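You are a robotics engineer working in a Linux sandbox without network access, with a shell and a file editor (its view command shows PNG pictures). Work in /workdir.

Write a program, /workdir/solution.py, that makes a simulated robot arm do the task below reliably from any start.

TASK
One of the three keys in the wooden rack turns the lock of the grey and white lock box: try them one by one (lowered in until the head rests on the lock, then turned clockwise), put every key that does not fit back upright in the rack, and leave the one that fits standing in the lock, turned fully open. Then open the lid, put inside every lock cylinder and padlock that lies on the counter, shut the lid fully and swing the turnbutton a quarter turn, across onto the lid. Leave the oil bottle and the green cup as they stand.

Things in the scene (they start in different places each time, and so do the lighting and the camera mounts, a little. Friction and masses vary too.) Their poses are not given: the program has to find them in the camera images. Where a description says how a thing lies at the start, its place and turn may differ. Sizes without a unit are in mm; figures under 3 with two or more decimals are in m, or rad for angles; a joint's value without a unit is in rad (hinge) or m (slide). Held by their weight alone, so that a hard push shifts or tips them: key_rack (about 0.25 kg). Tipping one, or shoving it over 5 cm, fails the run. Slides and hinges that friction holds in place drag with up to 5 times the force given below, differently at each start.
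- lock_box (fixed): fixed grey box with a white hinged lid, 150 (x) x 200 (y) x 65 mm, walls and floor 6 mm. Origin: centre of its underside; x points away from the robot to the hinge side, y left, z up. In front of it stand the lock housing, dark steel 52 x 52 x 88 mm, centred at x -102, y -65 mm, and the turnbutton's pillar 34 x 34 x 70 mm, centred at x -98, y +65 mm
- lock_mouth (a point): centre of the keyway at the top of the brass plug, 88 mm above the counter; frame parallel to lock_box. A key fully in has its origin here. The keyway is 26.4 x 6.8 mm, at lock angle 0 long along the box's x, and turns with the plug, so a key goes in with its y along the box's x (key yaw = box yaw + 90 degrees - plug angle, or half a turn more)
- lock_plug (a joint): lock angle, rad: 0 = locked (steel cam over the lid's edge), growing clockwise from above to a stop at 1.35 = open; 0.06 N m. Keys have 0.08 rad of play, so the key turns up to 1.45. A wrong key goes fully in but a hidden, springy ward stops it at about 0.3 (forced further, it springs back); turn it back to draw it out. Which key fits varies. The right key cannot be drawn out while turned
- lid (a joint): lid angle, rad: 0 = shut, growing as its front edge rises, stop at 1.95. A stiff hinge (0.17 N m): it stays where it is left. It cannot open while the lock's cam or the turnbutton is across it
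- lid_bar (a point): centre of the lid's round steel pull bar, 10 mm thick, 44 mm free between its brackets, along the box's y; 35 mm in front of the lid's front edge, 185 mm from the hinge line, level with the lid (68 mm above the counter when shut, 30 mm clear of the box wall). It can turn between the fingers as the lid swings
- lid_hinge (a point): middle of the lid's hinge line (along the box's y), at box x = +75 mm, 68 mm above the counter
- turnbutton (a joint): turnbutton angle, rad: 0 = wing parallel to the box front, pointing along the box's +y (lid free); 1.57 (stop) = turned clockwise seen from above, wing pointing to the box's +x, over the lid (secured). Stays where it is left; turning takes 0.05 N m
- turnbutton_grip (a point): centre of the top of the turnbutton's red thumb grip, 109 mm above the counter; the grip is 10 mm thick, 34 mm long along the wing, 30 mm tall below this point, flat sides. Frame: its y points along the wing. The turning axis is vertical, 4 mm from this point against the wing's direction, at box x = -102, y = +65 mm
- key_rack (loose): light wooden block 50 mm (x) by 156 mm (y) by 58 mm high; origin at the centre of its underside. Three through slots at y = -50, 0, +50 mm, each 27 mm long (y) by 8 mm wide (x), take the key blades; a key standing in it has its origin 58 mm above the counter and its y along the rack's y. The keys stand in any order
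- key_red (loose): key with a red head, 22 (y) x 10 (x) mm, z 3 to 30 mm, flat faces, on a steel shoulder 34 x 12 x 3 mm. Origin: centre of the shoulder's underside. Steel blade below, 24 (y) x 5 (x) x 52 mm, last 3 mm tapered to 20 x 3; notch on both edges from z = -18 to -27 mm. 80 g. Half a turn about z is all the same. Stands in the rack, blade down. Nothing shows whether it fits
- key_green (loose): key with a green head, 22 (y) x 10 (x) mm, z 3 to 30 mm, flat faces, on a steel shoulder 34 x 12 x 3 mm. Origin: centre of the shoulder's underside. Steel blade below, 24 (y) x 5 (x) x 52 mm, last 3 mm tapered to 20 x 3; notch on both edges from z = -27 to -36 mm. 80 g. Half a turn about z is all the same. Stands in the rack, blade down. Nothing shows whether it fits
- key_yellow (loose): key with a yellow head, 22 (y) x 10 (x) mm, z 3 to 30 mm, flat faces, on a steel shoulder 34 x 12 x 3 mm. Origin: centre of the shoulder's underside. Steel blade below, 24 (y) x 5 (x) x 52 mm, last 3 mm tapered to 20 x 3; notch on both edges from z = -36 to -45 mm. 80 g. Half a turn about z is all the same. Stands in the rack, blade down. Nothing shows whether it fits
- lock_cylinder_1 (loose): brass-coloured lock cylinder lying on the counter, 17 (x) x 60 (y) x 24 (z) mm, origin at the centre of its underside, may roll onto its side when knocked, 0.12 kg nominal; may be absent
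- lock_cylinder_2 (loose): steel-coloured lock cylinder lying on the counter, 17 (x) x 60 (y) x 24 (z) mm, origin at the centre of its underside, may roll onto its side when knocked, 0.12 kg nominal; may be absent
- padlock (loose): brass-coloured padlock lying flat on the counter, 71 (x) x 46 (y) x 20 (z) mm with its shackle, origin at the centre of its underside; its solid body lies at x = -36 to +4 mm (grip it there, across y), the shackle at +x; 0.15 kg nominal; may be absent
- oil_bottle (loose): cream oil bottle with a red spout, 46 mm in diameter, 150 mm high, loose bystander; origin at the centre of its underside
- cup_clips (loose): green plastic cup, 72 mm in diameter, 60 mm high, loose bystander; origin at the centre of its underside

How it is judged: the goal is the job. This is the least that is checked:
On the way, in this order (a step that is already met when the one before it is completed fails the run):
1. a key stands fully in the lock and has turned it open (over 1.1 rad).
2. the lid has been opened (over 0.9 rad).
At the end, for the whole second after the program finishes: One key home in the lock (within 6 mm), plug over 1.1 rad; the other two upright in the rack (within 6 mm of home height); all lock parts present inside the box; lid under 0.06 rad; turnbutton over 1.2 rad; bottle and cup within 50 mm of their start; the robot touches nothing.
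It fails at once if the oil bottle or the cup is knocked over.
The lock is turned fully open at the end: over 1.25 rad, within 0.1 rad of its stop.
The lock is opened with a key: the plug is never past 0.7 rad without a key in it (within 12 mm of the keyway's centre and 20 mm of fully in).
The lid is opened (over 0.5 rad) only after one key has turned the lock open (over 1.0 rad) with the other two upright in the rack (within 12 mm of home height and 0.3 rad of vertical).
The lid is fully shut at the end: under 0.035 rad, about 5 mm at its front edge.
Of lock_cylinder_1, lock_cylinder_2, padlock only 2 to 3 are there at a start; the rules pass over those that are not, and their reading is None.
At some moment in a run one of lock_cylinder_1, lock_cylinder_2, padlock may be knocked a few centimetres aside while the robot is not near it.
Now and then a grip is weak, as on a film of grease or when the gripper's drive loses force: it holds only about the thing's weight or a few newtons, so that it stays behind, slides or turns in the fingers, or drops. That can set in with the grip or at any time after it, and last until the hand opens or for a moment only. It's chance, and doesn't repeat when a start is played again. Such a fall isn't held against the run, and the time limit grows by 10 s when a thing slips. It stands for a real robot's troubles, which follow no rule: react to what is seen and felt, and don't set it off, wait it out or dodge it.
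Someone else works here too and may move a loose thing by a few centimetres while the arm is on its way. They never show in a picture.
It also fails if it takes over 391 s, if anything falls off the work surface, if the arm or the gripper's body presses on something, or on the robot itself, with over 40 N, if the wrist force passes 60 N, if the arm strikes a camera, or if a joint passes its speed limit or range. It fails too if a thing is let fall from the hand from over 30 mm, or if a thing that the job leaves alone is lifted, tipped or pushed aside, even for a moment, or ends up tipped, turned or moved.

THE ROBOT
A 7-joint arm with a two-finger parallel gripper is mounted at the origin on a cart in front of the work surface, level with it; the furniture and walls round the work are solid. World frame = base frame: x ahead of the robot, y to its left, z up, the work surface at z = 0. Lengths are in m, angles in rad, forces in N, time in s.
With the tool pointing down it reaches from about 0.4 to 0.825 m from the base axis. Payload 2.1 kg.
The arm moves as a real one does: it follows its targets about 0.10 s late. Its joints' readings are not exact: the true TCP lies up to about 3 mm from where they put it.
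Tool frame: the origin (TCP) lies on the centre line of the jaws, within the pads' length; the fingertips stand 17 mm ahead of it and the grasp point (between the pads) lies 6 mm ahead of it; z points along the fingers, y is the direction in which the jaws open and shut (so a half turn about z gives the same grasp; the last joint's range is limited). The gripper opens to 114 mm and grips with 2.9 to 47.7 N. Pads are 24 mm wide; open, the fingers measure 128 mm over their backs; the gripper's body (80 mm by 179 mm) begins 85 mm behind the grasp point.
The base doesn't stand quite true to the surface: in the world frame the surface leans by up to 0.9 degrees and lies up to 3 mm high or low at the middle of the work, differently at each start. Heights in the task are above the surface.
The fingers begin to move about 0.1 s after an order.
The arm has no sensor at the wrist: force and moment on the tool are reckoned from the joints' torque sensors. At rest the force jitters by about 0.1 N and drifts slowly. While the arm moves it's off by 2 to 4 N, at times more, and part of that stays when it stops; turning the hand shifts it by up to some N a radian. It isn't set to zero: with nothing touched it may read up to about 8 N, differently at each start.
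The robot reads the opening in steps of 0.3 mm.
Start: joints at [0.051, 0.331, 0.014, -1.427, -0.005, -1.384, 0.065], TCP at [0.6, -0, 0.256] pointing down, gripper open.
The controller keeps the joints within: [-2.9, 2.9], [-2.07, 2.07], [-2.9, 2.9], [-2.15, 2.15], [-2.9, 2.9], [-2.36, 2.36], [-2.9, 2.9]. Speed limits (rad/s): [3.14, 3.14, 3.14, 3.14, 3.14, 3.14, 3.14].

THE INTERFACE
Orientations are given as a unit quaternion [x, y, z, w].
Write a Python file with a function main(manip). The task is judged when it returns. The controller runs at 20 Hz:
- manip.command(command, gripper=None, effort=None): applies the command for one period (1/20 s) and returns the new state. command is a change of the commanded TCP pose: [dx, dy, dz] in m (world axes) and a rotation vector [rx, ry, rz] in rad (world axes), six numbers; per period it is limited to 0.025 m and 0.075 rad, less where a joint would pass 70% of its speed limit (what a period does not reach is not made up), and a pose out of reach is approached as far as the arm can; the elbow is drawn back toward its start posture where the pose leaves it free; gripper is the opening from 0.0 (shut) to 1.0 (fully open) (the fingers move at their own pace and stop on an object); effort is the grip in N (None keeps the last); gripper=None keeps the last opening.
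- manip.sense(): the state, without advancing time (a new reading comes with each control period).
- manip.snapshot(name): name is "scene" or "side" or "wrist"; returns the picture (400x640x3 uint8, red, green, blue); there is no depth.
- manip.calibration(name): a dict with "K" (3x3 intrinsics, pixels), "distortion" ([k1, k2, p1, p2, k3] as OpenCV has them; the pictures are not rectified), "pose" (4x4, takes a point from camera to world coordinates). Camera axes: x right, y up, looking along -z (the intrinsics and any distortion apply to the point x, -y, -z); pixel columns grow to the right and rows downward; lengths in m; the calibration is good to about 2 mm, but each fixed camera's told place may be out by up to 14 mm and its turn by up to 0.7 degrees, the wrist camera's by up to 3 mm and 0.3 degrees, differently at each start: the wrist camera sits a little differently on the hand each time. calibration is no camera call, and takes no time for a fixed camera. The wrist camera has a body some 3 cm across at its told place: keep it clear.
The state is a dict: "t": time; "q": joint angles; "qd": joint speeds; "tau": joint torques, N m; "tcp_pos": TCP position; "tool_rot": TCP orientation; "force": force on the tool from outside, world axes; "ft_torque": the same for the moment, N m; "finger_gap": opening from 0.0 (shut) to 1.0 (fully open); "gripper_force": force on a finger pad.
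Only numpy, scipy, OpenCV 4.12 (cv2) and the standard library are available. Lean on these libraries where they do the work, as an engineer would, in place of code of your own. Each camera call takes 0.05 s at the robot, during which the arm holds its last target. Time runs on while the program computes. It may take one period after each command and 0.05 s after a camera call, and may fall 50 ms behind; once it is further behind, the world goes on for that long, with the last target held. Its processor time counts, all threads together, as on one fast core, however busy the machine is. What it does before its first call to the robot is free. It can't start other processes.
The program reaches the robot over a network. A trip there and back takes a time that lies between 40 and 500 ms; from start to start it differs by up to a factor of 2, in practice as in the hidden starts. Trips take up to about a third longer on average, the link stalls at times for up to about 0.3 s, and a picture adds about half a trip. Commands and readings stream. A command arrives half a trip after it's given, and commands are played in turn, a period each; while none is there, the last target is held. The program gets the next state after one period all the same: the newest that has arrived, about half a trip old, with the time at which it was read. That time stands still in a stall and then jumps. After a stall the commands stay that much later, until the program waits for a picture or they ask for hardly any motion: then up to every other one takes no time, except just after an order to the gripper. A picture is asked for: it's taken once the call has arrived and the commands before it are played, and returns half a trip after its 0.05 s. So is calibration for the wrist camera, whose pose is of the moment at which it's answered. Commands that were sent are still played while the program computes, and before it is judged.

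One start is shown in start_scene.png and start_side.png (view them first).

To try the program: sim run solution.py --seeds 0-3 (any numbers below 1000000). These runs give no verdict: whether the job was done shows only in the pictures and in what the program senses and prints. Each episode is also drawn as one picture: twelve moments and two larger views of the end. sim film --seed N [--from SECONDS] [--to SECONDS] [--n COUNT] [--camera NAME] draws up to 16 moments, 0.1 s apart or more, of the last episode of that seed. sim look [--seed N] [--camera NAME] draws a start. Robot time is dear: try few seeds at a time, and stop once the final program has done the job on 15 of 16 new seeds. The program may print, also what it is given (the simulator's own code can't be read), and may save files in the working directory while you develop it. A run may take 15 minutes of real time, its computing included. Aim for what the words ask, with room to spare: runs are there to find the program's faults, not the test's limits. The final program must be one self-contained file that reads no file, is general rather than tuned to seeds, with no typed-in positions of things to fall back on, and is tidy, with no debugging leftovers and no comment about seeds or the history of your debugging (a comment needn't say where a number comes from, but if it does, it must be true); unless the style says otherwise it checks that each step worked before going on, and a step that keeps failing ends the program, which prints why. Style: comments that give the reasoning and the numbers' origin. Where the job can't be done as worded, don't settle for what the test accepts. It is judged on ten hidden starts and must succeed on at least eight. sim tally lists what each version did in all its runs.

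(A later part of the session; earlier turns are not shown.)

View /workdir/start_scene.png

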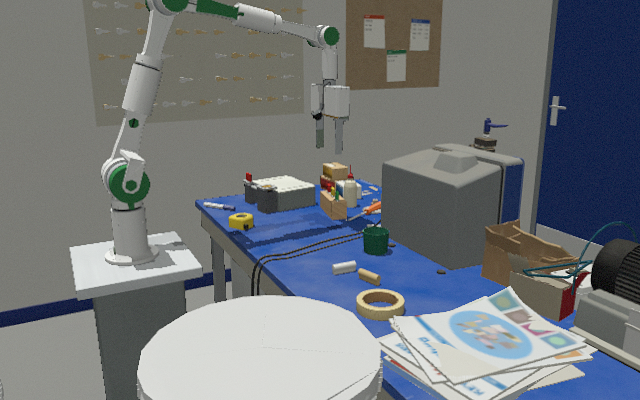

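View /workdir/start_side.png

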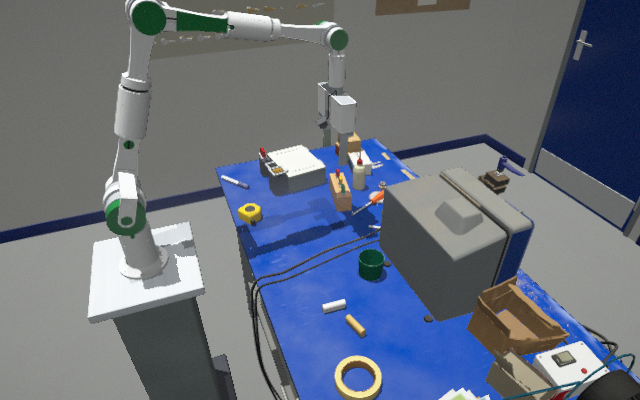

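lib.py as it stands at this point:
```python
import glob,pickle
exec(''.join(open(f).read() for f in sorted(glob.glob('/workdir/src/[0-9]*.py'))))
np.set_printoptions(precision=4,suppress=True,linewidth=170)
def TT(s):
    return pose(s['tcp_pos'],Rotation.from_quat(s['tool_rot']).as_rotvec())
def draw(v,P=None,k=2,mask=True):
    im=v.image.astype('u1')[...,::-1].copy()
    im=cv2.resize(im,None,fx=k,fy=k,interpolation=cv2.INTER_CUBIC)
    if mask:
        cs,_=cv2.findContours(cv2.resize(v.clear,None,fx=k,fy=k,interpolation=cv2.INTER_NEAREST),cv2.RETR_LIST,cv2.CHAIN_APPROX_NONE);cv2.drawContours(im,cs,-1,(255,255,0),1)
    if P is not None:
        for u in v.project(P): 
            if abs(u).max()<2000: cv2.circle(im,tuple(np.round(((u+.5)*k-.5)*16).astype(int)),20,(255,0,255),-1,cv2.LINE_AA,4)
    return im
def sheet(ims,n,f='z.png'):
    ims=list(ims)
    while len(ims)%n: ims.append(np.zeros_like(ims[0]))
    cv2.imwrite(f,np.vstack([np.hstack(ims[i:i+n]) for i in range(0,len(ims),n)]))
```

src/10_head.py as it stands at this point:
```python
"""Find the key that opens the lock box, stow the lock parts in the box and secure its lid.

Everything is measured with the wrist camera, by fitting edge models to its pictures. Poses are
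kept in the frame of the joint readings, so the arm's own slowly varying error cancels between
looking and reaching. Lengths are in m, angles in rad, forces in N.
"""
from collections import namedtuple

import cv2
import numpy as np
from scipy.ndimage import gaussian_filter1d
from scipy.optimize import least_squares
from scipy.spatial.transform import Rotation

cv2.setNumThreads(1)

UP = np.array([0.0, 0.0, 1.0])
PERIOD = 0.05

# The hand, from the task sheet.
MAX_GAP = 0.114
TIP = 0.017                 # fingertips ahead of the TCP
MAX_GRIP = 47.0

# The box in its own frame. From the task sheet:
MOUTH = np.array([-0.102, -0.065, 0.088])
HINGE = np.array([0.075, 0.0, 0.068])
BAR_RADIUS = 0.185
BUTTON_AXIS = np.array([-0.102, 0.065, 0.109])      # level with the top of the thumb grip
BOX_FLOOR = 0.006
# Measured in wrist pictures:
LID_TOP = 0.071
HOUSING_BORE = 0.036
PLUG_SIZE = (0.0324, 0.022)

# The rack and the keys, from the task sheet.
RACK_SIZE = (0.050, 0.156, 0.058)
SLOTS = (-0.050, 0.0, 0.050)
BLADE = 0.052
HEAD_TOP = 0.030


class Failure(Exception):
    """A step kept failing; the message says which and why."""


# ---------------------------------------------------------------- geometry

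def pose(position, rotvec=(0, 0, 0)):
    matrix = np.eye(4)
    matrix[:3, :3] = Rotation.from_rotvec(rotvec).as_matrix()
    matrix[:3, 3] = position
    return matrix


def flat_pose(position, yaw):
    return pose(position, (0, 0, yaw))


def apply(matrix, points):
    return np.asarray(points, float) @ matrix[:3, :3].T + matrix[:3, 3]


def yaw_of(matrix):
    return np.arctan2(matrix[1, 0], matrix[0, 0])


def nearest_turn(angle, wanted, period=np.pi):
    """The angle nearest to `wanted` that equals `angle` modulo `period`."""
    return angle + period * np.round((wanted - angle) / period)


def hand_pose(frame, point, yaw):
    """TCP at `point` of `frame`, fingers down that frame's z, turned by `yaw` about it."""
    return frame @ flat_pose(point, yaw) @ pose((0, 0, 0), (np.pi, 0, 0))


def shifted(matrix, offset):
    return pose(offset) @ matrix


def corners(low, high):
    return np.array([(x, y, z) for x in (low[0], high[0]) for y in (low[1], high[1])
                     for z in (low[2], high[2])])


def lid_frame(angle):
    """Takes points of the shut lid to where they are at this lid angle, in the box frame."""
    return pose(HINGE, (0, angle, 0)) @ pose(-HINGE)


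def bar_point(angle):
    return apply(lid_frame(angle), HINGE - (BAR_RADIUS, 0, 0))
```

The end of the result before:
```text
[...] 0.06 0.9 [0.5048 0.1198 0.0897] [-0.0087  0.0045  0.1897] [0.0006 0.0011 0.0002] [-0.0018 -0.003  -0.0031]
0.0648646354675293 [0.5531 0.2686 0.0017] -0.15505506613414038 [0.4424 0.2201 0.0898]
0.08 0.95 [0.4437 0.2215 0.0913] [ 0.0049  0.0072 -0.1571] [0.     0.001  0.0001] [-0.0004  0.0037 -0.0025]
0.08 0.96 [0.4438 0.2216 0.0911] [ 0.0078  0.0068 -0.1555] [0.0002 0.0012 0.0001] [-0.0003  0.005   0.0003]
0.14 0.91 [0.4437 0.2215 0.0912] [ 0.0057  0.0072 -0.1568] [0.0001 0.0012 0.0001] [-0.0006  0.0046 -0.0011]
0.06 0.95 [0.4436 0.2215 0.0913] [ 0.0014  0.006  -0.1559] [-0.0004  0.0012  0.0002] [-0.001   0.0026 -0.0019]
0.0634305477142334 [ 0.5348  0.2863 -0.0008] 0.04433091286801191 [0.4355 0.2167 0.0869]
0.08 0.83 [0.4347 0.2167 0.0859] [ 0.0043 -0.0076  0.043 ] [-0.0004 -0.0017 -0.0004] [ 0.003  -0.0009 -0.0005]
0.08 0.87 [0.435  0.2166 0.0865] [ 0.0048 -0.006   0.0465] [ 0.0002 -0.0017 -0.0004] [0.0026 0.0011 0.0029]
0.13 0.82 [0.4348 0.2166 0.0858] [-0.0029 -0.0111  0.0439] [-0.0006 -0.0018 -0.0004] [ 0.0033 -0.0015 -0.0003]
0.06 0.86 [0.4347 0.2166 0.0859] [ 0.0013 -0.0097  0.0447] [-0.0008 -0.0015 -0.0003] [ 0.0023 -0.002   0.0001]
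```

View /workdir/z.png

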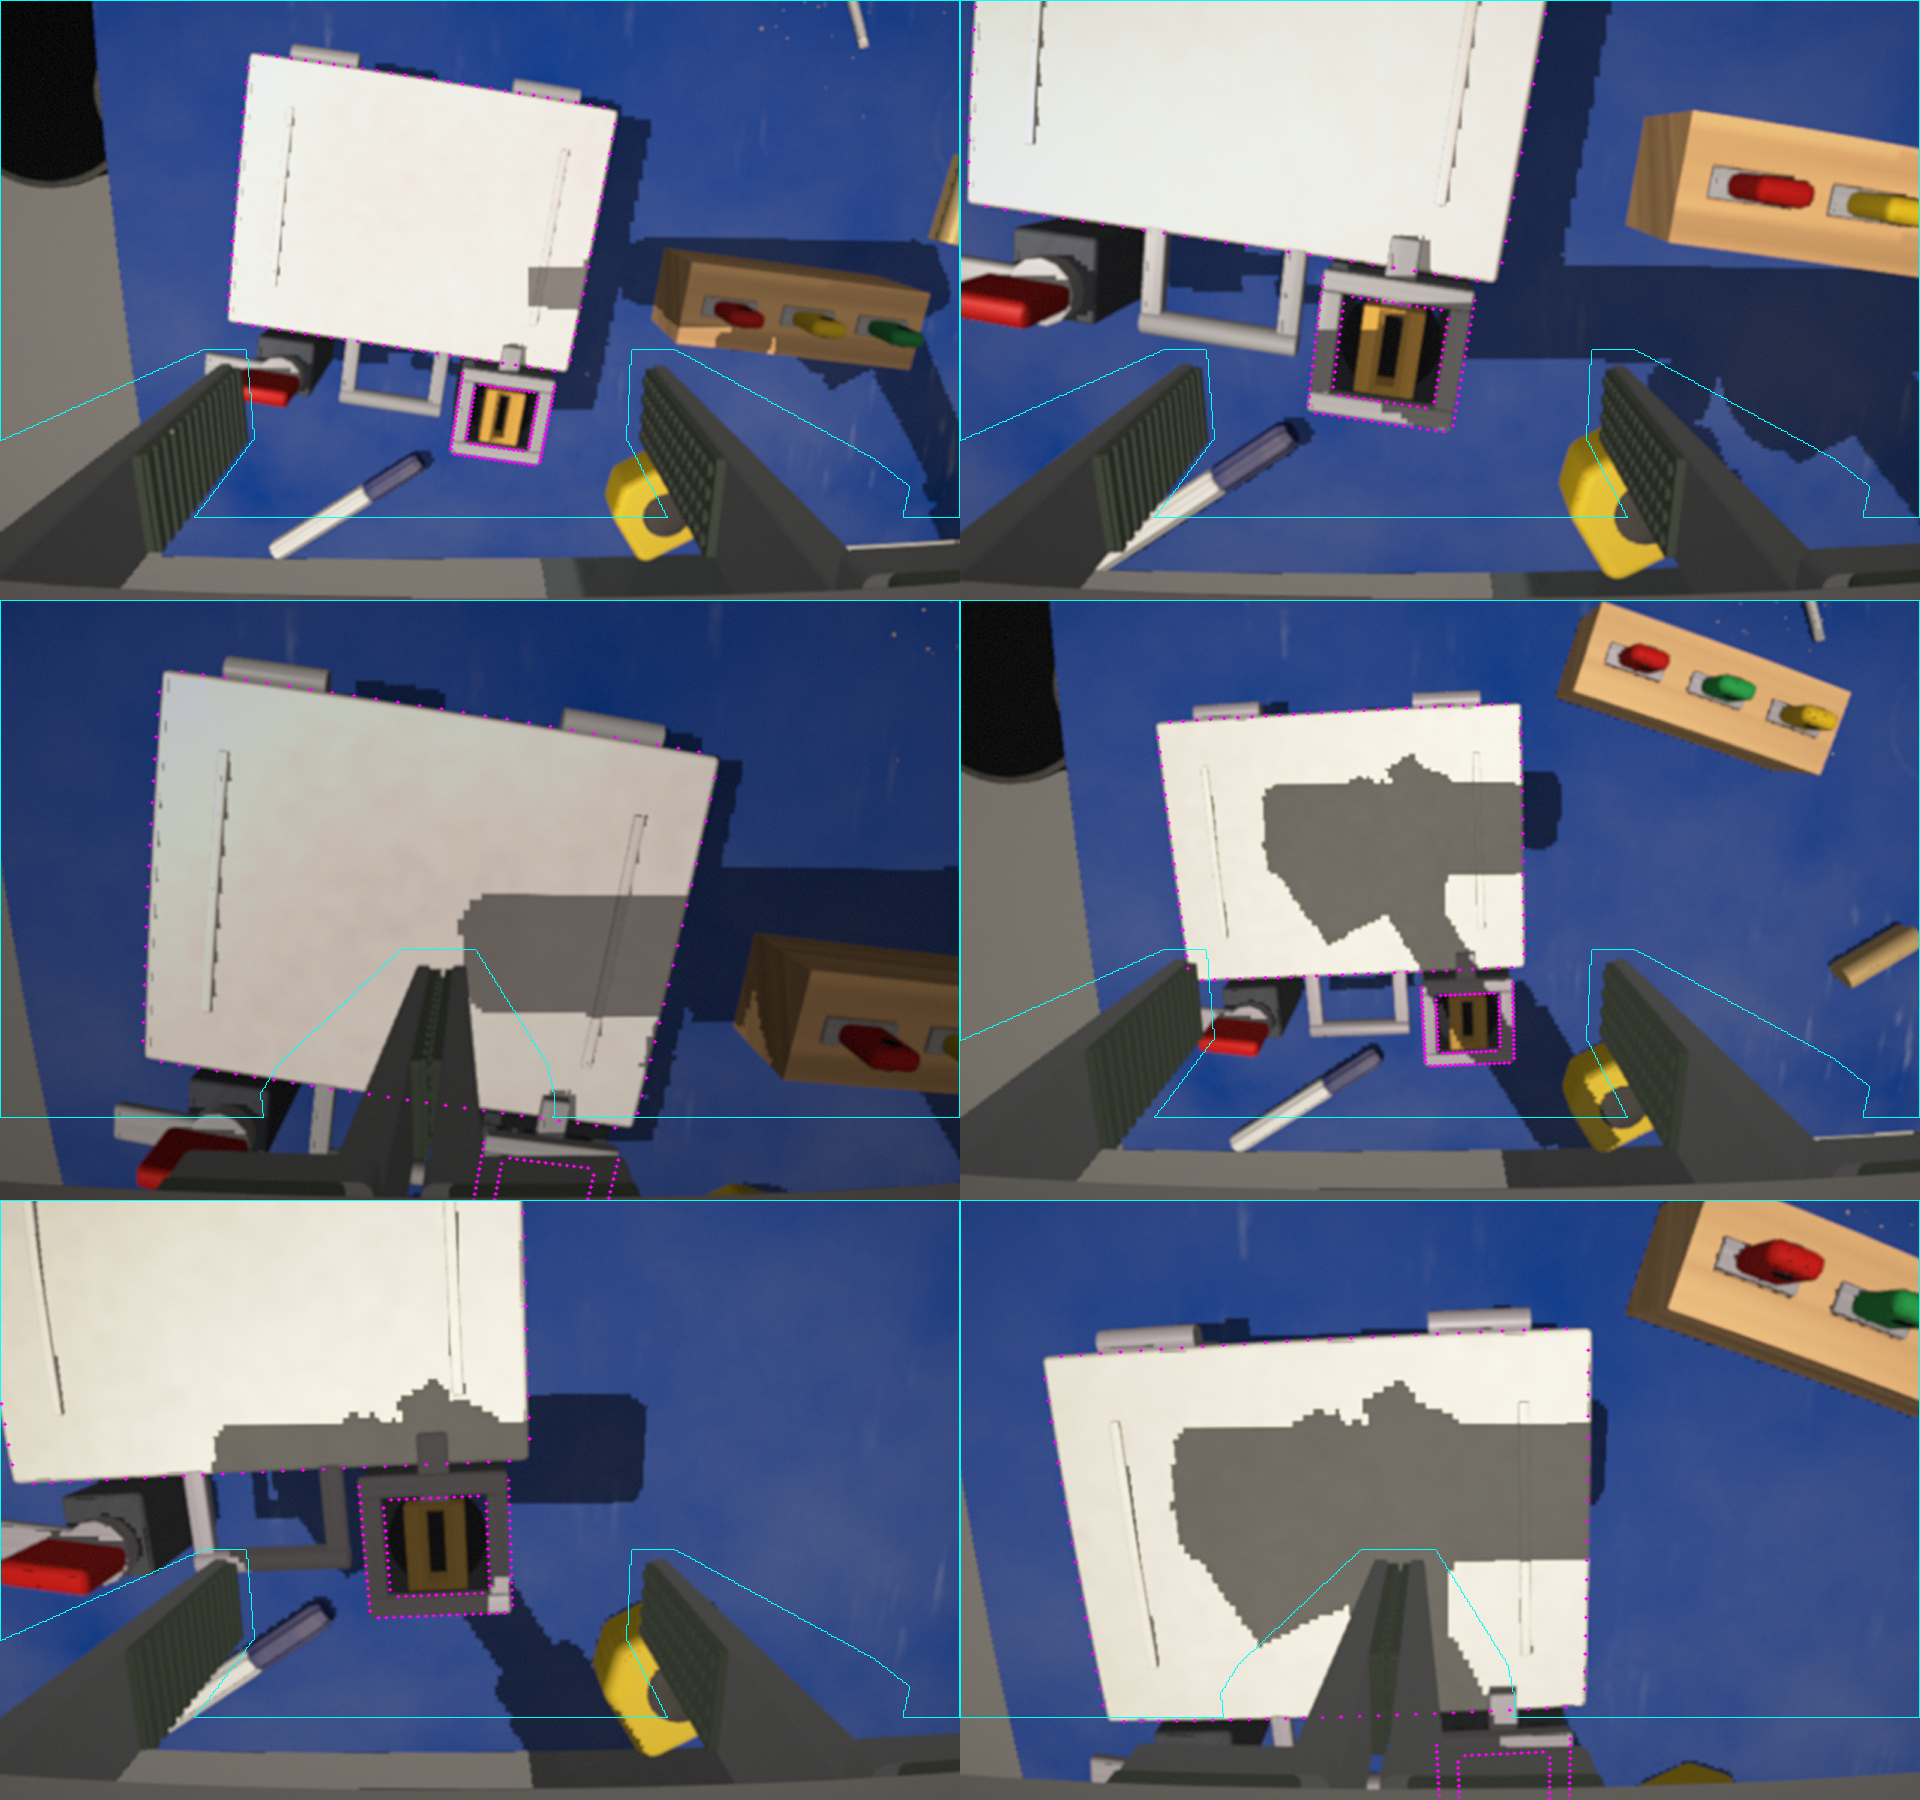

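```bash
cd /workdir; cat > t5.py <<'E'
from lib import *
for k in (0,1,2):
    cal,M,out,log=pickle.load(open(f'd/p2_{k}.pkl','rb'))
    cam=Camera(cal,cal['pose']@np.linalg.inv(M))
    V=[View(cam,im,TT(s),s['finger_gap']*MAX_GAP) for im,s in out]
    b=find_box(V[0]);b,sh=calibrate_on_box(V[:6],b)
    def model(x,v):
        d=x[12:]
        def r(c,s,ds,ch,sp,sign=1):
            o=rectangle(c,s,ch,sp,sign);return [e._replace(points=c+(e.points-c)*(1+ds[0]/s[0],1+ds[1]/s[1],1)) for e in o]
        E=join(r(np.array([d[0],0,LID_TOP+d[1]]),(.15,.2),d[2:4],PALE,.008)+r(MOUTH,(.052,.052),(d[4],d[4]),PALE,.003)[1:]+r(MOUTH,(.036,.036),(d[5],d[5]),PALE,.003,-1)+r(MOUTH+d[8]*UP,PLUG_SIZE,d[6:8],WARM,.003))
        return moved(E,nudged(b,x))
    x,sh=fit_edges(V[:6],model,[0.005] * 3 + [0.01, 0.01, 0.02] + [0.0015] * 3 + [0.003] * 3+[.003]*9,(3,2,2),mount=lambda x:nudged(cam.told_mount,x[6:12]))
    print(sh,x[:3]*1000,x[12:]*1000)
    # rectified overview
    ims=[]
    for v in (V[7],V[8]):
        c,seen,cells=v.plan(pose([.6,-.1,0.0]),.3,.45,.001);ims.append((c*seen[...,None]).astype('u1')[...,::-1])
    im=np.hstack(ims)
    for i in range(0,1202,100): cv2.line(im,(i,0),(i,900),(0,255,0),1)
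    for i in range(50,901,100): cv2.line(im,(0,i),(1202,i),(0,255,0),1)
    cv2.imwrite('z.png',im)
E
python3 t5.py
```

View /workdir/z.png

```text
0.8340026773761714 [ 1.2432  0.406  -1.7645] [ 0.2643 -0.9867  0.2375  0.4663  0.2003  1.6956 -0.112  -0.0875  0.4205]
0.9383499546690843 [ 0.5823  0.1333 -1.2327] [ 0.1286  0.1184 -0.8558 -0.7318 -0.4747  1.668  -0.6508 -0.4028  0.2787]
0.8105167724388033 [ 0.289  -0.0934 -0.5284] [-0.1888  1.1155 -0.8077 -0.4225  0.2703  0.407  -0.622   0.2003  0.9237]
```

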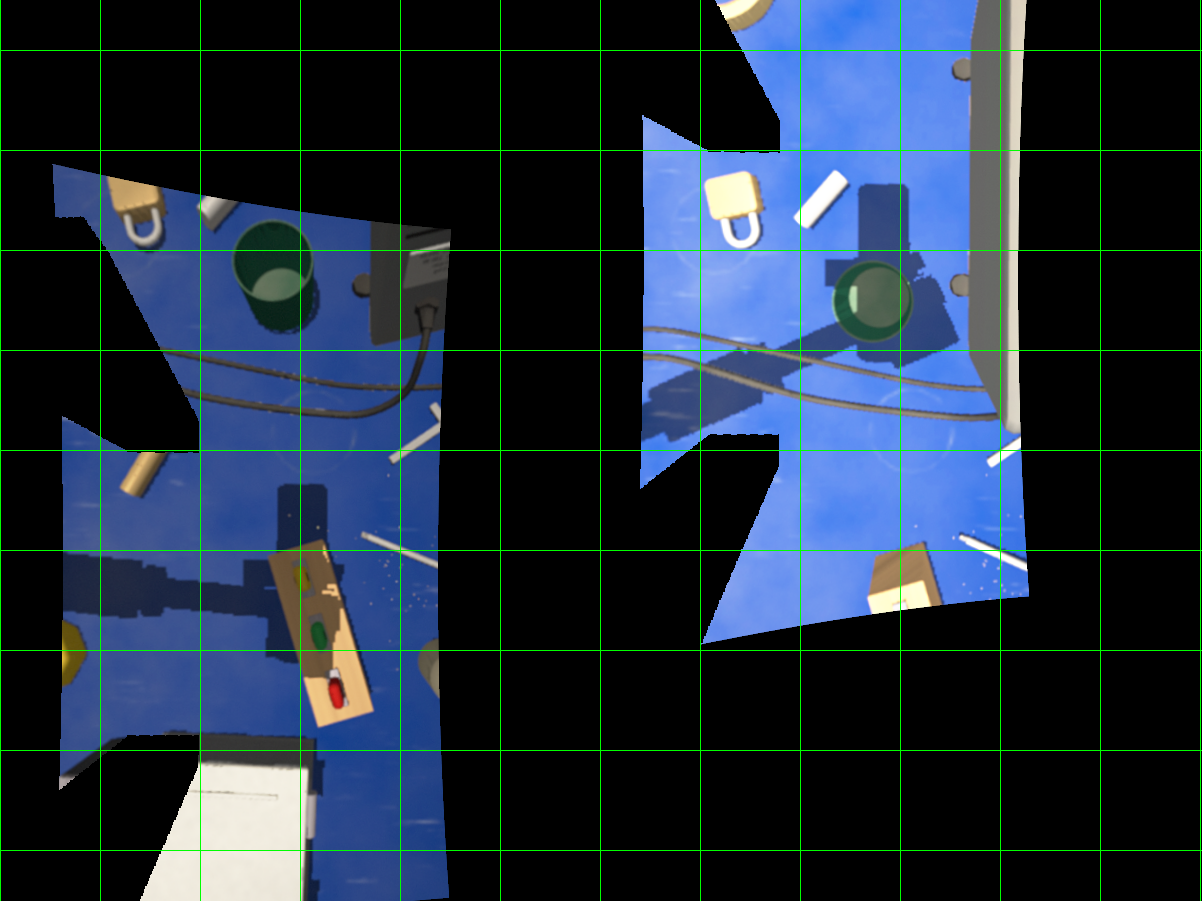

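```bash
cd /workdir; sed -i 's/HOUSING_BORE = 0.036/HOUSING_BORE = 0.0375/; s/PLUG_SIZE = (0.0324, 0.022)/PLUG_SIZE = (0.032, 0.022)/' src/10_head.py
cat > src/30_rack.py <<'E'

# ---------------------------------------------------------------- the rack

def rack_edges(rack, view):
    """The rack's outline against the counter, in its own frame: the foot of each wall that
    faces the camera, and the top of each that doesn't."""
    eye = apply(np.linalg.inv(rack), view.eye()[:3, 3])
    facing = (eye[0] > RACK_SIZE[0] / 2, eye[0] < -RACK_SIZE[0] / 2,
              eye[1] > RACK_SIZE[1] / 2, eye[1] < -RACK_SIZE[1] / 2)
    tops, feet = (rectangle(height * UP, RACK_SIZE, WARM) for height in (RACK_SIZE[2], 0))
    return join([foot if faces else top for faces, top, foot in zip(facing, tops, feet)])


def fit_rack(view, rack, reaches):
    """Refine the rack's place and turn on the counter; None unless its outline, with at least
    one end, is found there."""
    edges = rack_edges(rack, view)
    x, share = fit_edges([view], lambda x, _: moved(edges, rack @ flat_pose(x[:3], x[3])),
                         [0.01, 0.01, 0.001, 0.1], reaches)
    rack = rack @ flat_pose(x[:3], x[3])
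    _, found, _, _ = match_edges(view, moved(edges, rack), 1.5, least=8)
    ends = np.sum(found & (edges.inward[:, 1] != 0))
    return rack if share > 0.6 and ends >= 6 else None


def find_rack(view, box):
    """Search the whole picture for the rack. It stands on the same counter as the box."""
    frame, step = on_counter(box, view.ground(RACK_SIZE[2])[:3, 3], 0) @ pose(RACK_SIZE[2] * UP), 0.003
    colours, seen, cells = view.plan(frame, 0.21, 0.27, step)
    wood = (warmth(colours) > 0.08) & (colours[..., 2] > 0.3 * colours[..., 1])     # not yellow
    _, (column, row), yaw = search_rectangle(wood, seen, RACK_SIZE[:2], step,
                                             np.arange(-1.2, 1.21, 0.06))
    rack = frame @ flat_pose(cells[row, column] - RACK_SIZE[2] * UP, yaw)
    rack = fit_rack(view, rack, (24, 12, 6, 3))
    return None if rack is None else fit_rack(view, rack, (4, 2))


def on_counter(reference, point, yaw):
    """Frame on the counter's plane (the xy plane of `reference`) below `point`, with this
    yaw in the world."""
    x, y, _ = apply(np.linalg.inv(reference), point)
    return reference @ flat_pose((x, y, 0), yaw - yaw_of(reference))

E
cat > src/50_arm.py <<'E'

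# ---------------------------------------------------------------- the arm

def hand_yaw(matrix):
    """Yaw of the hand, read off the jaws' direction so that it holds for a leaning hand too."""
    return np.arctan2(matrix[0, 1], -matrix[1, 1])


def ease(share):
    """Minimum-jerk progress; its peak speed is 1.875 and its peak acceleration 5.77."""
    return share ** 3 * (10 - 15 * share + 6 * share ** 2)


class Arm:
    """Streams poses to the controller and keeps track of the target it holds."""

    def __init__(self, manip):
        self.manip = manip
        self.state = manip.sense()
        times = []
        for _ in range(4):      # each wrist calibration takes one trip over the network
            calibration = manip.calibration("wrist")
            self.state = manip.sense()
            times.append(self.state["t"])
        self.trip = float(np.median(np.diff(times)))
        self.camera = Camera(calibration, self.tool)
        self.target = self.tool
        self.forces = [self.state["force"]]

    @property
    def tool(self):
        return pose(self.state["tcp_pos"], Rotation.from_quat(self.state["tool_rot"]).as_rotvec())

    @property
    def gap(self):
        return self.state["finger_gap"] * MAX_GAP

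    @property
    def force(self):
        """Mean of the last three readings, as single ones jitter by a newton in motion."""
        return np.mean(self.forces, 0)

    def send(self, change=(0,) * 6, **gripper):
        self.state = self.manip.command(list(change), **gripper)
        self.forces = self.forces[-2:] + [self.state["force"]]

    def step(self, goal):
        turn = Rotation.from_matrix(goal[:3, :3] @ self.target[:3, :3].T).as_rotvec()
        self.send(np.append(goal[:3, 3] - self.target[:3, 3], turn))
        self.target = goal

    def wait(self, seconds):
        """Hold until the readings are `seconds` later than the last command's arrival."""
        end = self.state["t"] + self.trip + seconds
        while self.state["t"] < end:
            self.send()

    def settle(self):
        """Wait until the arm has caught up with its target and come to rest."""
        self.wait(0.1)
        end, trail = self.state["t"] + 1.5, []
        while self.state["t"] < end:
            if not trail or self.state["t"] > trail[-1][0]:
                trail = trail[-3:] + [(self.state["t"], self.tool)]
            drift = np.linalg.inv(trail[0][1]) @ self.tool
            if (len(trail) == 4 and np.linalg.norm(drift[:3, 3]) < 0.0003
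                    and Rotation.from_matrix(drift[:3, :3]).magnitude() < 0.003):
                return
            self.send()

    def trim(self, tolerance=0.0004):
        """In free air: take out what joint friction leaves between target and arm."""
        for _ in range(3):
            self.settle()
            miss = self.target[:3, 3] - self.tool[:3, 3]
            turn = Rotation.from_matrix(self.target[:3, :3] @ self.tool[:3, :3].T).as_rotvec()
            if np.linalg.norm(miss) < tolerance and np.linalg.norm(turn) < 0.005:
                return
            self.send(np.append(np.clip(miss, -0.01, 0.01), np.clip(turn, -0.03, 0.03)))
        self.settle()

    def follow(self, path, seconds, stop=None):
        """Run along path(0..1), easing in and out. False if stop() cut it short."""
        count = max(3, int(np.ceil(seconds / PERIOD)))
        for index in range(1, count + 1):
            self.step(path(ease(index / count)))
            if stop is not None and stop():
                return False
        return True

    def move(self, goal, speed=0.35, spin=1.3, stop=None):
        """Straight to `goal` at these peak speeds and at most 1 m/s2. The yaw never wraps
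        through half a turn, which keeps the last joint inside its range."""
        start, yaws = self.target, (hand_yaw(self.target), hand_yaw(goal))
        first, last = (Rotation.from_matrix((flat_pose(0, -yaw) @ end)[:3, :3])
                       for yaw, end in zip(yaws, (start, goal)))
        lean, shift = (last * first.inv()).as_rotvec(), goal[:3, 3] - start[:3, 3]

        def path(share):
            turn = Rotation.from_rotvec(UP * (yaws[0] + share * (yaws[1] - yaws[0])))
            turn = turn * Rotation.from_rotvec(share * lean) * first
            return pose(start[:3, 3] + share * shift, turn.as_rotvec())

        distance, angle = np.linalg.norm(shift), np.hypot(yaws[1] - yaws[0], np.linalg.norm(lean))
        seconds = max(1.875 * distance / speed, 1.875 * angle / spin, np.sqrt(5.77 * distance),
                      np.sqrt(angle))
        return self.follow(path, seconds, stop)

    def rise_to(self, height, speed=0.35):
        if self.target[2, 3] < height:
            self.move(shifted(self.target, (height - self.target[2, 3]) * UP), speed)

    def ease_off(self):
        """After a contact: bring the target back to where the arm is, which takes the load off."""
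        self.move(self.tool, speed=0.2)

    def approach(self, goal, speed, limit=8.0):
        """Move to `goal` and rest there. False, and unloaded, if something pushed back with
        more than `limit`, which has to lie above the 2 to 4 N that mere motion shows."""
        way = goal[:3, 3] - self.target[:3, 3]
        way, rest = way / np.linalg.norm(way), self.force

        def blocked():
            return (rest - self.force) @ way > limit

        free = self.move(goal, speed, stop=blocked)
        end = self.state["t"] + self.trip + 0.25
        while free and self.state["t"] < end:
            self.send()
            free = not blocked()
        if not free:
            self.ease_off()
        return free

    def touch(self, way, distance, limit=6.0):
        """Creep along `way` until something pushes back; returns the hand's pose there, or None.
        The arm gives way by only 0.2 mm/N, so at 7 mm/s half a second of delay adds 16 N."""
        rest, start = self.force, self.target
        steps = int(distance / (0.007 * PERIOD))
        for index in range(1, steps + int((self.trip + 0.2) / PERIOD)):
            self.step(shifted(start, way * distance * min(index / steps, 1)))
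            if (rest - self.force) @ way > limit:
                contact = self.tool
                self.ease_off()
                return contact
        return None

    def set_gap(self, gap, effort=None):
        """Order the fingers to this opening without waiting for them."""
        self.send(gripper=gap / MAX_GAP, effort=effort)

    def grip(self, gap, effort=None):
        """Order the fingers to this opening, wait until they stop, and return the opening."""
        self.set_gap(gap, effort)
        self.wait(0.2)
        before = np.inf
        while abs(self.gap - before) > 0.0004:
            before, end = self.gap, self.state["t"] + 0.12
            while self.state["t"] < end:
                self.send()
        return self.gap

    def look(self):
        self.settle()
        image = self.manip.snapshot("wrist")
        self.state = self.manip.sense()
        return View(self.camera, image, self.tool, self.gap)

E
cat > hook.py <<'E'

import pickle as _pk, os as _os, traceback as _tb
np.set_printoptions(precision=4,suppress=True,linewidth=170)
_main=main
_LOG=dict(states=[],pics=[],notes=[])
_look=Arm.look; _send=Arm.send
def _l(self):
    v=_look(self); _LOG['pics'].append((self.state['t'],v.image.astype('u1'),v.tool,v.gap,self.camera.mount.copy(),_tb.extract_stack()[-2].name)); _LOG['cam']=(self.camera.matrix,self.camera.distortion,self.camera.told_mount); return v
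def _s(self,*a,**k):
    _send(self,*a,**k); _LOG['states'].append((self.state,self.target))
Arm.look=_l; Arm.send=_s
def main(m):
    try: _main(m)
    except Exception: print(_tb.format_exc())
    finally:
        k=0
        while _os.path.exists(f'd/r{k}.pkl'):k+=1
        _pk.dump(_LOG,open(f'd/r{k}.pkl','wb')); print('log',k)
E
cat >> lib.py <<'E'
def load(k):
    L=pickle.load(open(f'/workdir/d/r{k}.pkl','rb'));V=[]
    for t,im,tool,gap,mount,name in L['pics']:
        cam=Camera(dict(K=L['cam'][0],distortion=L['cam'][1],pose=L['cam'][2]),np.eye(4));cam.mount=mount
        v=View(cam,im,tool,gap);v.t=t;v.name=name;V.append(v)
    return L,V
def label(im,s):
    cv2.putText(im,s,(5,18),0,.6,(0,255,255),2);return im
def allpics(k,a=0,b=99,n=4,sc=.75):
    L,V=load(k);sheet([label(draw(v,k=sc,mask=False),f'{i} {v.t:.1f} {v.name}') for i,v in enumerate(V) if a<=i<b],n)
E
cat > exp1.py <<'E'
def main(m):
    a=Arm(m);print('trip',a.trip);W=np.eye(4)
    a.move(hand_pose(W,(.53,.22,.3),0));a.trim(.002)
    v0=a.look();box=find_box(v0);V=[v0]
    for y in (-1.5,0,1.5):
        a.move(hand_pose(box,MOUTH+.065*UP,y));V.append(a.look())
    box,sh=calibrate_on_box(V,box);print(a.state['t'],box[:3,3],sh)
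    a.move(hand_pose(W,(.56,.03,.26),0));rack=find_rack(a.look(),box);print(rack[:3,3],yaw_of(rack))
    for sl in SLOTS:
        a.set_gap(.07)
        a.move(hand_pose(rack,(0,sl,.135),np.pi/2));r=fit_rack(a.look(),rack,(6,3,2));print('rack',a.state['t'],r[:3,3],yaw_of(r));rack=r
        a.set_gap(.03)
        a.move(hand_pose(rack,(0,sl,.115),np.pi/2));a.trim()
        G=.024
        print(a.approach(hand_pose(rack,(0,sl,.058+G),np.pi/2),.06));f=a.force
        print('gap',a.grip(0,47),a.force-f,a.state['gripper_force'])
        a.look()
        a.move(hand_pose(rack,(0,sl,.058+G+.06),np.pi/2),.1);a.rise_to(.19);a.look();print(a.gap)
        H=lambda d,y=0:hand_pose(box,MOUTH+(G+BLADE-d)*UP,y)
        a.move(H(-.03));a.move(H(-.004));a.trim();a.look();f=a.force
        for d in (.0035,.009,.047):
            ok=a.approach(H(d),.04);print('in',d,ok,a.force-f,a.tool[:3,3]-a.target[:3,3],a.state['t'])
            if not ok:return
        c=a.touch(-box[:3,2],.01);print('seat',apply(np.linalg.inv(box),c[:3,3])-MOUTH-G*UP)
        seat=shifted(c,.0003*UP);a.move(seat);a.look()
        def rep(y):
            a.move(seat@flat_pose(0,y),spin=.6);a.settle();print(y,round(hand_yaw(seat)-hand_yaw(a.tool),3),round(a.gap*1e3,1),round(a.state['gripper_force'],1),a.state['ft_torque'],round(a.state['tau'][6],3),a.force-f);return a.state['ft_torque'][2]
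        t0=rep(0)
        fits=True
        for y in (.15,.25,.35,.42,.5,.58):
            if abs(rep(y)-t0)>.9: fits=False;break
        a.look()
        if fits and hand_yaw(seat)-hand_yaw(a.tool)>.55 and a.gap<.0107:
            for y in (.8,1.1,1.3,1.4,1.45,1.5):
                if abs(rep(y)-t0)>1.2: break
            a.grip(.04);a.rise_to(.16);a.look();return
        rep(-.06);rep(0)
        a.move(H(-.03),.08);a.look()
        a.move(hand_pose(rack,(0,sl,.058+G+BLADE+.04),np.pi/2));a.move(hand_pose(rack,(0,sl,.058+G+BLADE+.004),np.pi/2));a.trim();a.look();f=a.force
        for d in (.0035,.009,.050):
            ok=a.approach(hand_pose(rack,(0,sl,.058+G+BLADE-d),np.pi/2),.04);print('rack in',d,ok,a.force-f,a.state['t'])
            if not ok:return
        a.grip(.03);a.rise_to(.135)
E
cat src/[0-9]*.py exp1.py hook.py > run.py; sim run run.py --seeds 0
```

```text
seed 0: ran (41.07 s, 0.27 s of it while the program computed)
  peaks (forces smoothed over 0.04 s; joint_speed as a share of its limit): {'wrist_N': 37.26, 'joint_speed': 0.62}
  printed:
    trip 0.23329999999999995
    15.425 [0.559  0.3079 0.0053] 0.8766447368421053
    [ 0.6016 -0.05    0.0018] -0.27850977055428666
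    rack 22.6917 [ 0.601  -0.0507  0.003 ] -0.27880958287006874
    True
    gap 0.009763396159943634 [-1.0263 -0.3209  0.0277] 46.999268531799316
    0.009763396159943634
    in 0.0035 True [ 1.0851 -1.283   0.7917] [0.0005 0.0001 0.0007] 37.4667
    in 0.009 True [ 0.2832 -0.0474 -0.4452] [ 0.0002 -0.0001  0.0003] 38.2583
    in 0.047 False [-9.2683 -1.0614 35.173 ] [ 0.0004  0.0004 -0.0011] 39.4833
    log 0
seed 0 drawn, picture: /workdir/pics/film_5_0.png
1 run
```

```bash
cd /workdir; cat > t6.py <<'E'
from lib import *
allpics(0,n=3,sc=1)
L,V=load(0)
for s,T in L['states']:
    if s['t']>38.2: print(round(s['t'],2),T[:3,3]*1000,(s['tcp_pos']-T[:3,3])*1000,s['force'],s['ft_torque'],s['finger_gap']*114)
E
python3 t6.py
```

View /workdir/z.png

```text
38.22 [447.4474 260.7763 160.1685] [ 0.1499 -0.0771  0.3228] [ 2.9917  0.7441 -3.3978] [ 0.0205 -0.4454 -0.114 ] 9.763396159943632
38.26 [447.4474 260.7763 160.1685] [ 0.1505 -0.0805  0.3253] [ 3.0968  0.9335 -3.5152] [ 0.0013 -0.4672 -0.1232] 9.763396159943632
38.31 [447.4474 260.7763 160.1685] [ 0.1281 -0.0947  0.3205] [ 3.2842  0.8539 -3.6129] [ 0.0211 -0.4901 -0.1203] 9.763396159943632
38.37 [447.4474 260.7764 160.1607] [ 0.1097 -0.1106  0.3156] [ 3.4458  0.8514 -3.2222] [ 0.0433 -0.5023 -0.1234] 9.763396159943632
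38.41 [447.4471 260.7771 160.1087] [ 0.09   -0.1201  0.3536] [ 3.4183  0.7765 -3.2714] [ 0.0333 -0.5122 -0.1255] 9.763396159943632
38.44 [447.4465 260.7789 159.9752] [ 0.0793 -0.1321  0.477 ] [ 3.4679  0.8294 -3.3082] [ 0.0153 -0.5209 -0.1322] 9.763396159943632
38.48 [447.4455 260.7823 159.7303] [ 0.0659 -0.1438  0.7081] [ 3.4606  0.8996 -3.382 ] [ 0.0333 -0.5186 -0.1218] 9.763396159943632
38.56 [447.4438 260.7874 159.3509] [ 0.0359 -0.1691  1.0534] [ 3.51    0.9681 -3.4765] [ 0.0527 -0.5228 -0.1279] 9.763396159943632
38.61 [447.4414 260.7946 158.8199] [ 0.0199 -0.1867  1.5632] [ 3.3024  1.0123 -3.5404] [ 0.038  -0.4971 -0.1234] 9.763396159943632
38.67 [447.4384 260.8039 158.1266] [ 0.0002 -0.211   2.2197] [ 3.1595  1.3408 -3.6602] [ 0.0961 -0.4859 -0.1057] 9.763396159943632
38.69 [447.4346 260.8156 157.2652] [ 0.0035 -0.2226  3.0539] [ 3.2863  1.3023 -3.6563] [ 0.0966 -0.494  -0.1178] 9.763396159943632
38.75 [447.43   260.8295 156.2354] [ 0.1082 -0.1726  3.9947] [ 3.8349  1.2002 -3.6994] [ 0.056  -0.5775 -0.1383] 9.763396159943632
38.82 [447.4247 260.8456 155.0409] [ 0.2768 -0.0717  4.9952] [ 3.3406  1.0512 -3.7979] [ 0.0241 -0.493  -0.1182] 9.763396159943632
38.86 [447.4188 260.8639 153.6899] [0.4549 0.0293 6.1671] [ 3.4365  0.8162 -3.716 ] [ 0.0009 -0.5336 -0.134 ] 9.763396159943632
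38.91 [447.4121 260.8841 152.194 ] [0.6231 0.1246 7.2518] [ 4.1158  1.1881 -3.8012] [ 0.0695 -0.6262 -0.15  ] 9.763396159943632
38.95 [447.405  260.9061 150.5681] [0.5864 0.0956 8.2839] [ 4.404   2.5042 -3.5816] [ 0.2812 -0.666  -0.1427] 9.763396159943632
39.01 [447.3973 260.9296 148.8296] [0.5658 0.0575 9.3207] [3.1796 2.8411 0.2452] [ 0.4024 -0.4676 -0.0825] 9.763396159943632
39.04 [447.3892 260.9544 146.9983] [ 0.5529  0.0296 11.0342] [2.7813 2.9773 2.1012] [ 0.4088 -0.4352 -0.0772] 9.763396159943632
39.09 [447.3808 260.9801 145.0959] [ 0.5445  0.0004 12.7217] [2.3585 4.2608 5.9475] [ 0.6584 -0.3798 -0.0357] 9.763396159943632
39.16 [447.3722 261.0065 143.1454] [ 0.5983  0.0013 14.3624] [ 1.1456  3.8832 11.243 ] [ 0.5715 -0.0994 -0.0345] 9.763396159943632
39.18 [447.3634 261.0331 141.1705] [ 0.6443  0.0123 16.2152] [-0.0141  3.4017 13.5418] [ 0.4582  0.1401 -0.0223] 9.763396159943632
39.26 [447.3775 261.0326 141.5505] [ 0.7387  0.1218 15.4577] [-2.0708  1.6207 20.5934] [ 0.0501  0.6656 -0.0509] 9.763396159943632
39.3 [447.4513 261.0295 143.5345] [ 0.8354  0.2107 13.2536] [-3.6666  0.624  24.9296] [-0.1173  0.9142 -0.0485] 9.763396159943632
39.34 [447.5867 261.0238 147.1807] [0.9879 0.501  9.5021] [-4.7817  1.4698 28.006 ] [-0.0134  1.2686 -0.0263] 9.763396159943632
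39.39 [447.7471 261.0171 151.4976] [0.9287 0.6184 5.1337] [-6.1753  0.6306 31.5096] [-0.2895  1.6718 -0.0301] 9.763396159943632
39.44 [447.8826 261.0114 155.1438] [0.7434 0.5867 1.4329] [-6.5731 -0.8303 32.4058] [-0.54    1.8159 -0.0502] 9.763396159943632
39.48 [447.9563 261.0083 157.1277] [ 0.4051  0.4001 -0.6803] [-6.9855 -0.1753 32.6105] [-0.2967  1.6513 -0.0138] 9.763396159943632
```

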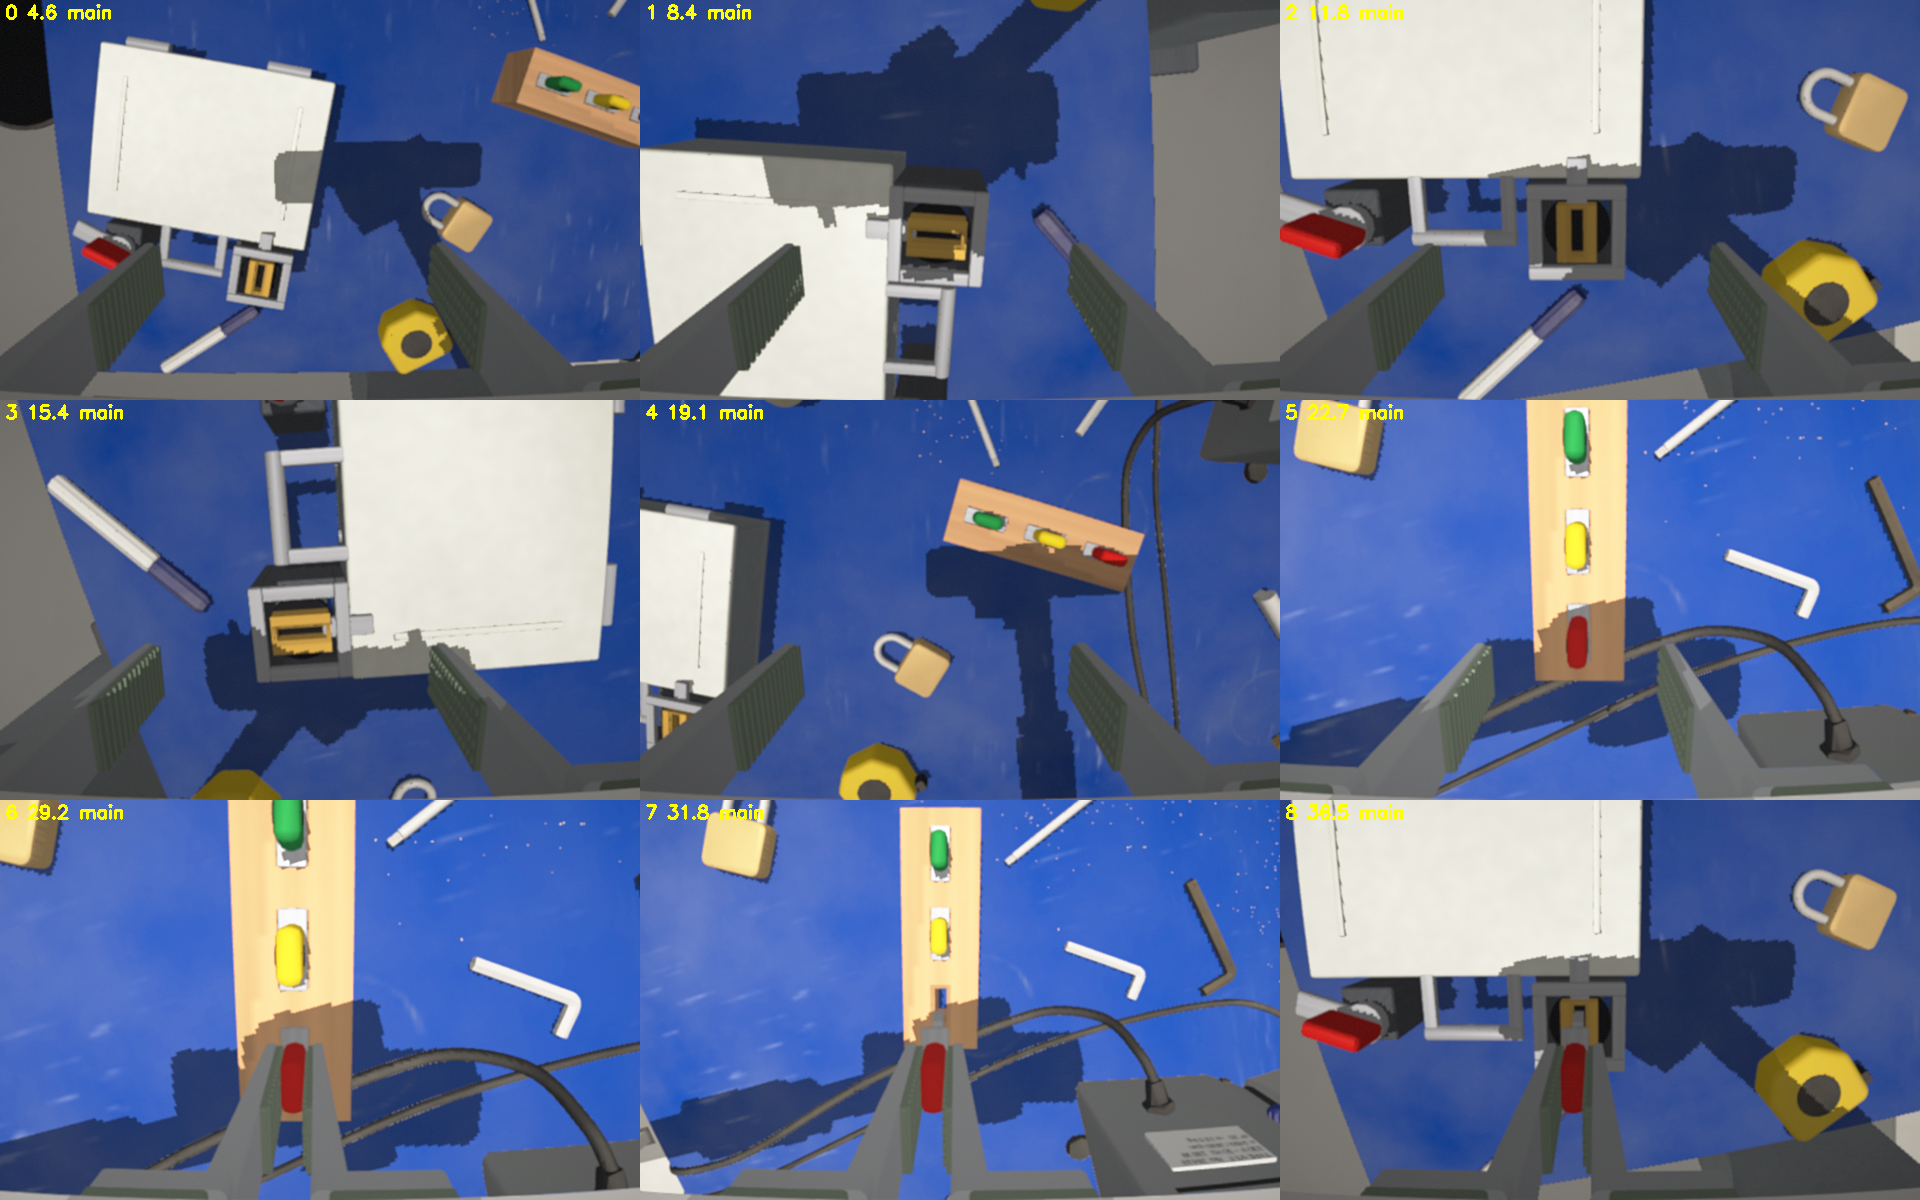

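```bash
cd /workdir; cat > t7.py <<'E'
from lib import *
L,V=load(0)
box=find_box(V[0]);box,sh=calibrate_on_box(V[:4],box);print(box,Rotation.from_matrix(box[:3,:3]).as_rotvec(),np.linalg.inv(V[0].camera.told_mount)@V[0].camera.mount)
ims=[]
def crop(v,P=None):
    im=draw(v,P,k=6,mask=False)[170*6:300*6,250*6:340*6];return np.clip(im*1.6,0,255).astype('u1')
key=lambda v:apply(v.tool,[(.017,.006,.021),(.017,-.006,.021),(.012,.0025,.073),(.012,-.0025,.073),(.010,0,.076)])
ims=[crop(V[2]),crop(V[6],key(V[6])),crop(V[7],key(V[7])),crop(V[8],key(V[8]))]
sheet(ims,4)
E
python3 t7.py
```

View /workdir/z.png

```text
[[ 0.9827  0.185   0.0044  0.559 ]
 [-0.1849  0.9827 -0.014   0.3079]
 [-0.0069  0.013   0.9999  0.0052]
 [ 0.      0.      0.      1.    ]] [ 0.0136  0.0057 -0.186 ] [[ 1.      0.0025  0.0001 -0.0009]
 [-0.0025  1.     -0.0021  0.0007]
 [-0.0001  0.0021  1.      0.0003]
 [ 0.      0.      0.      1.    ]]
```

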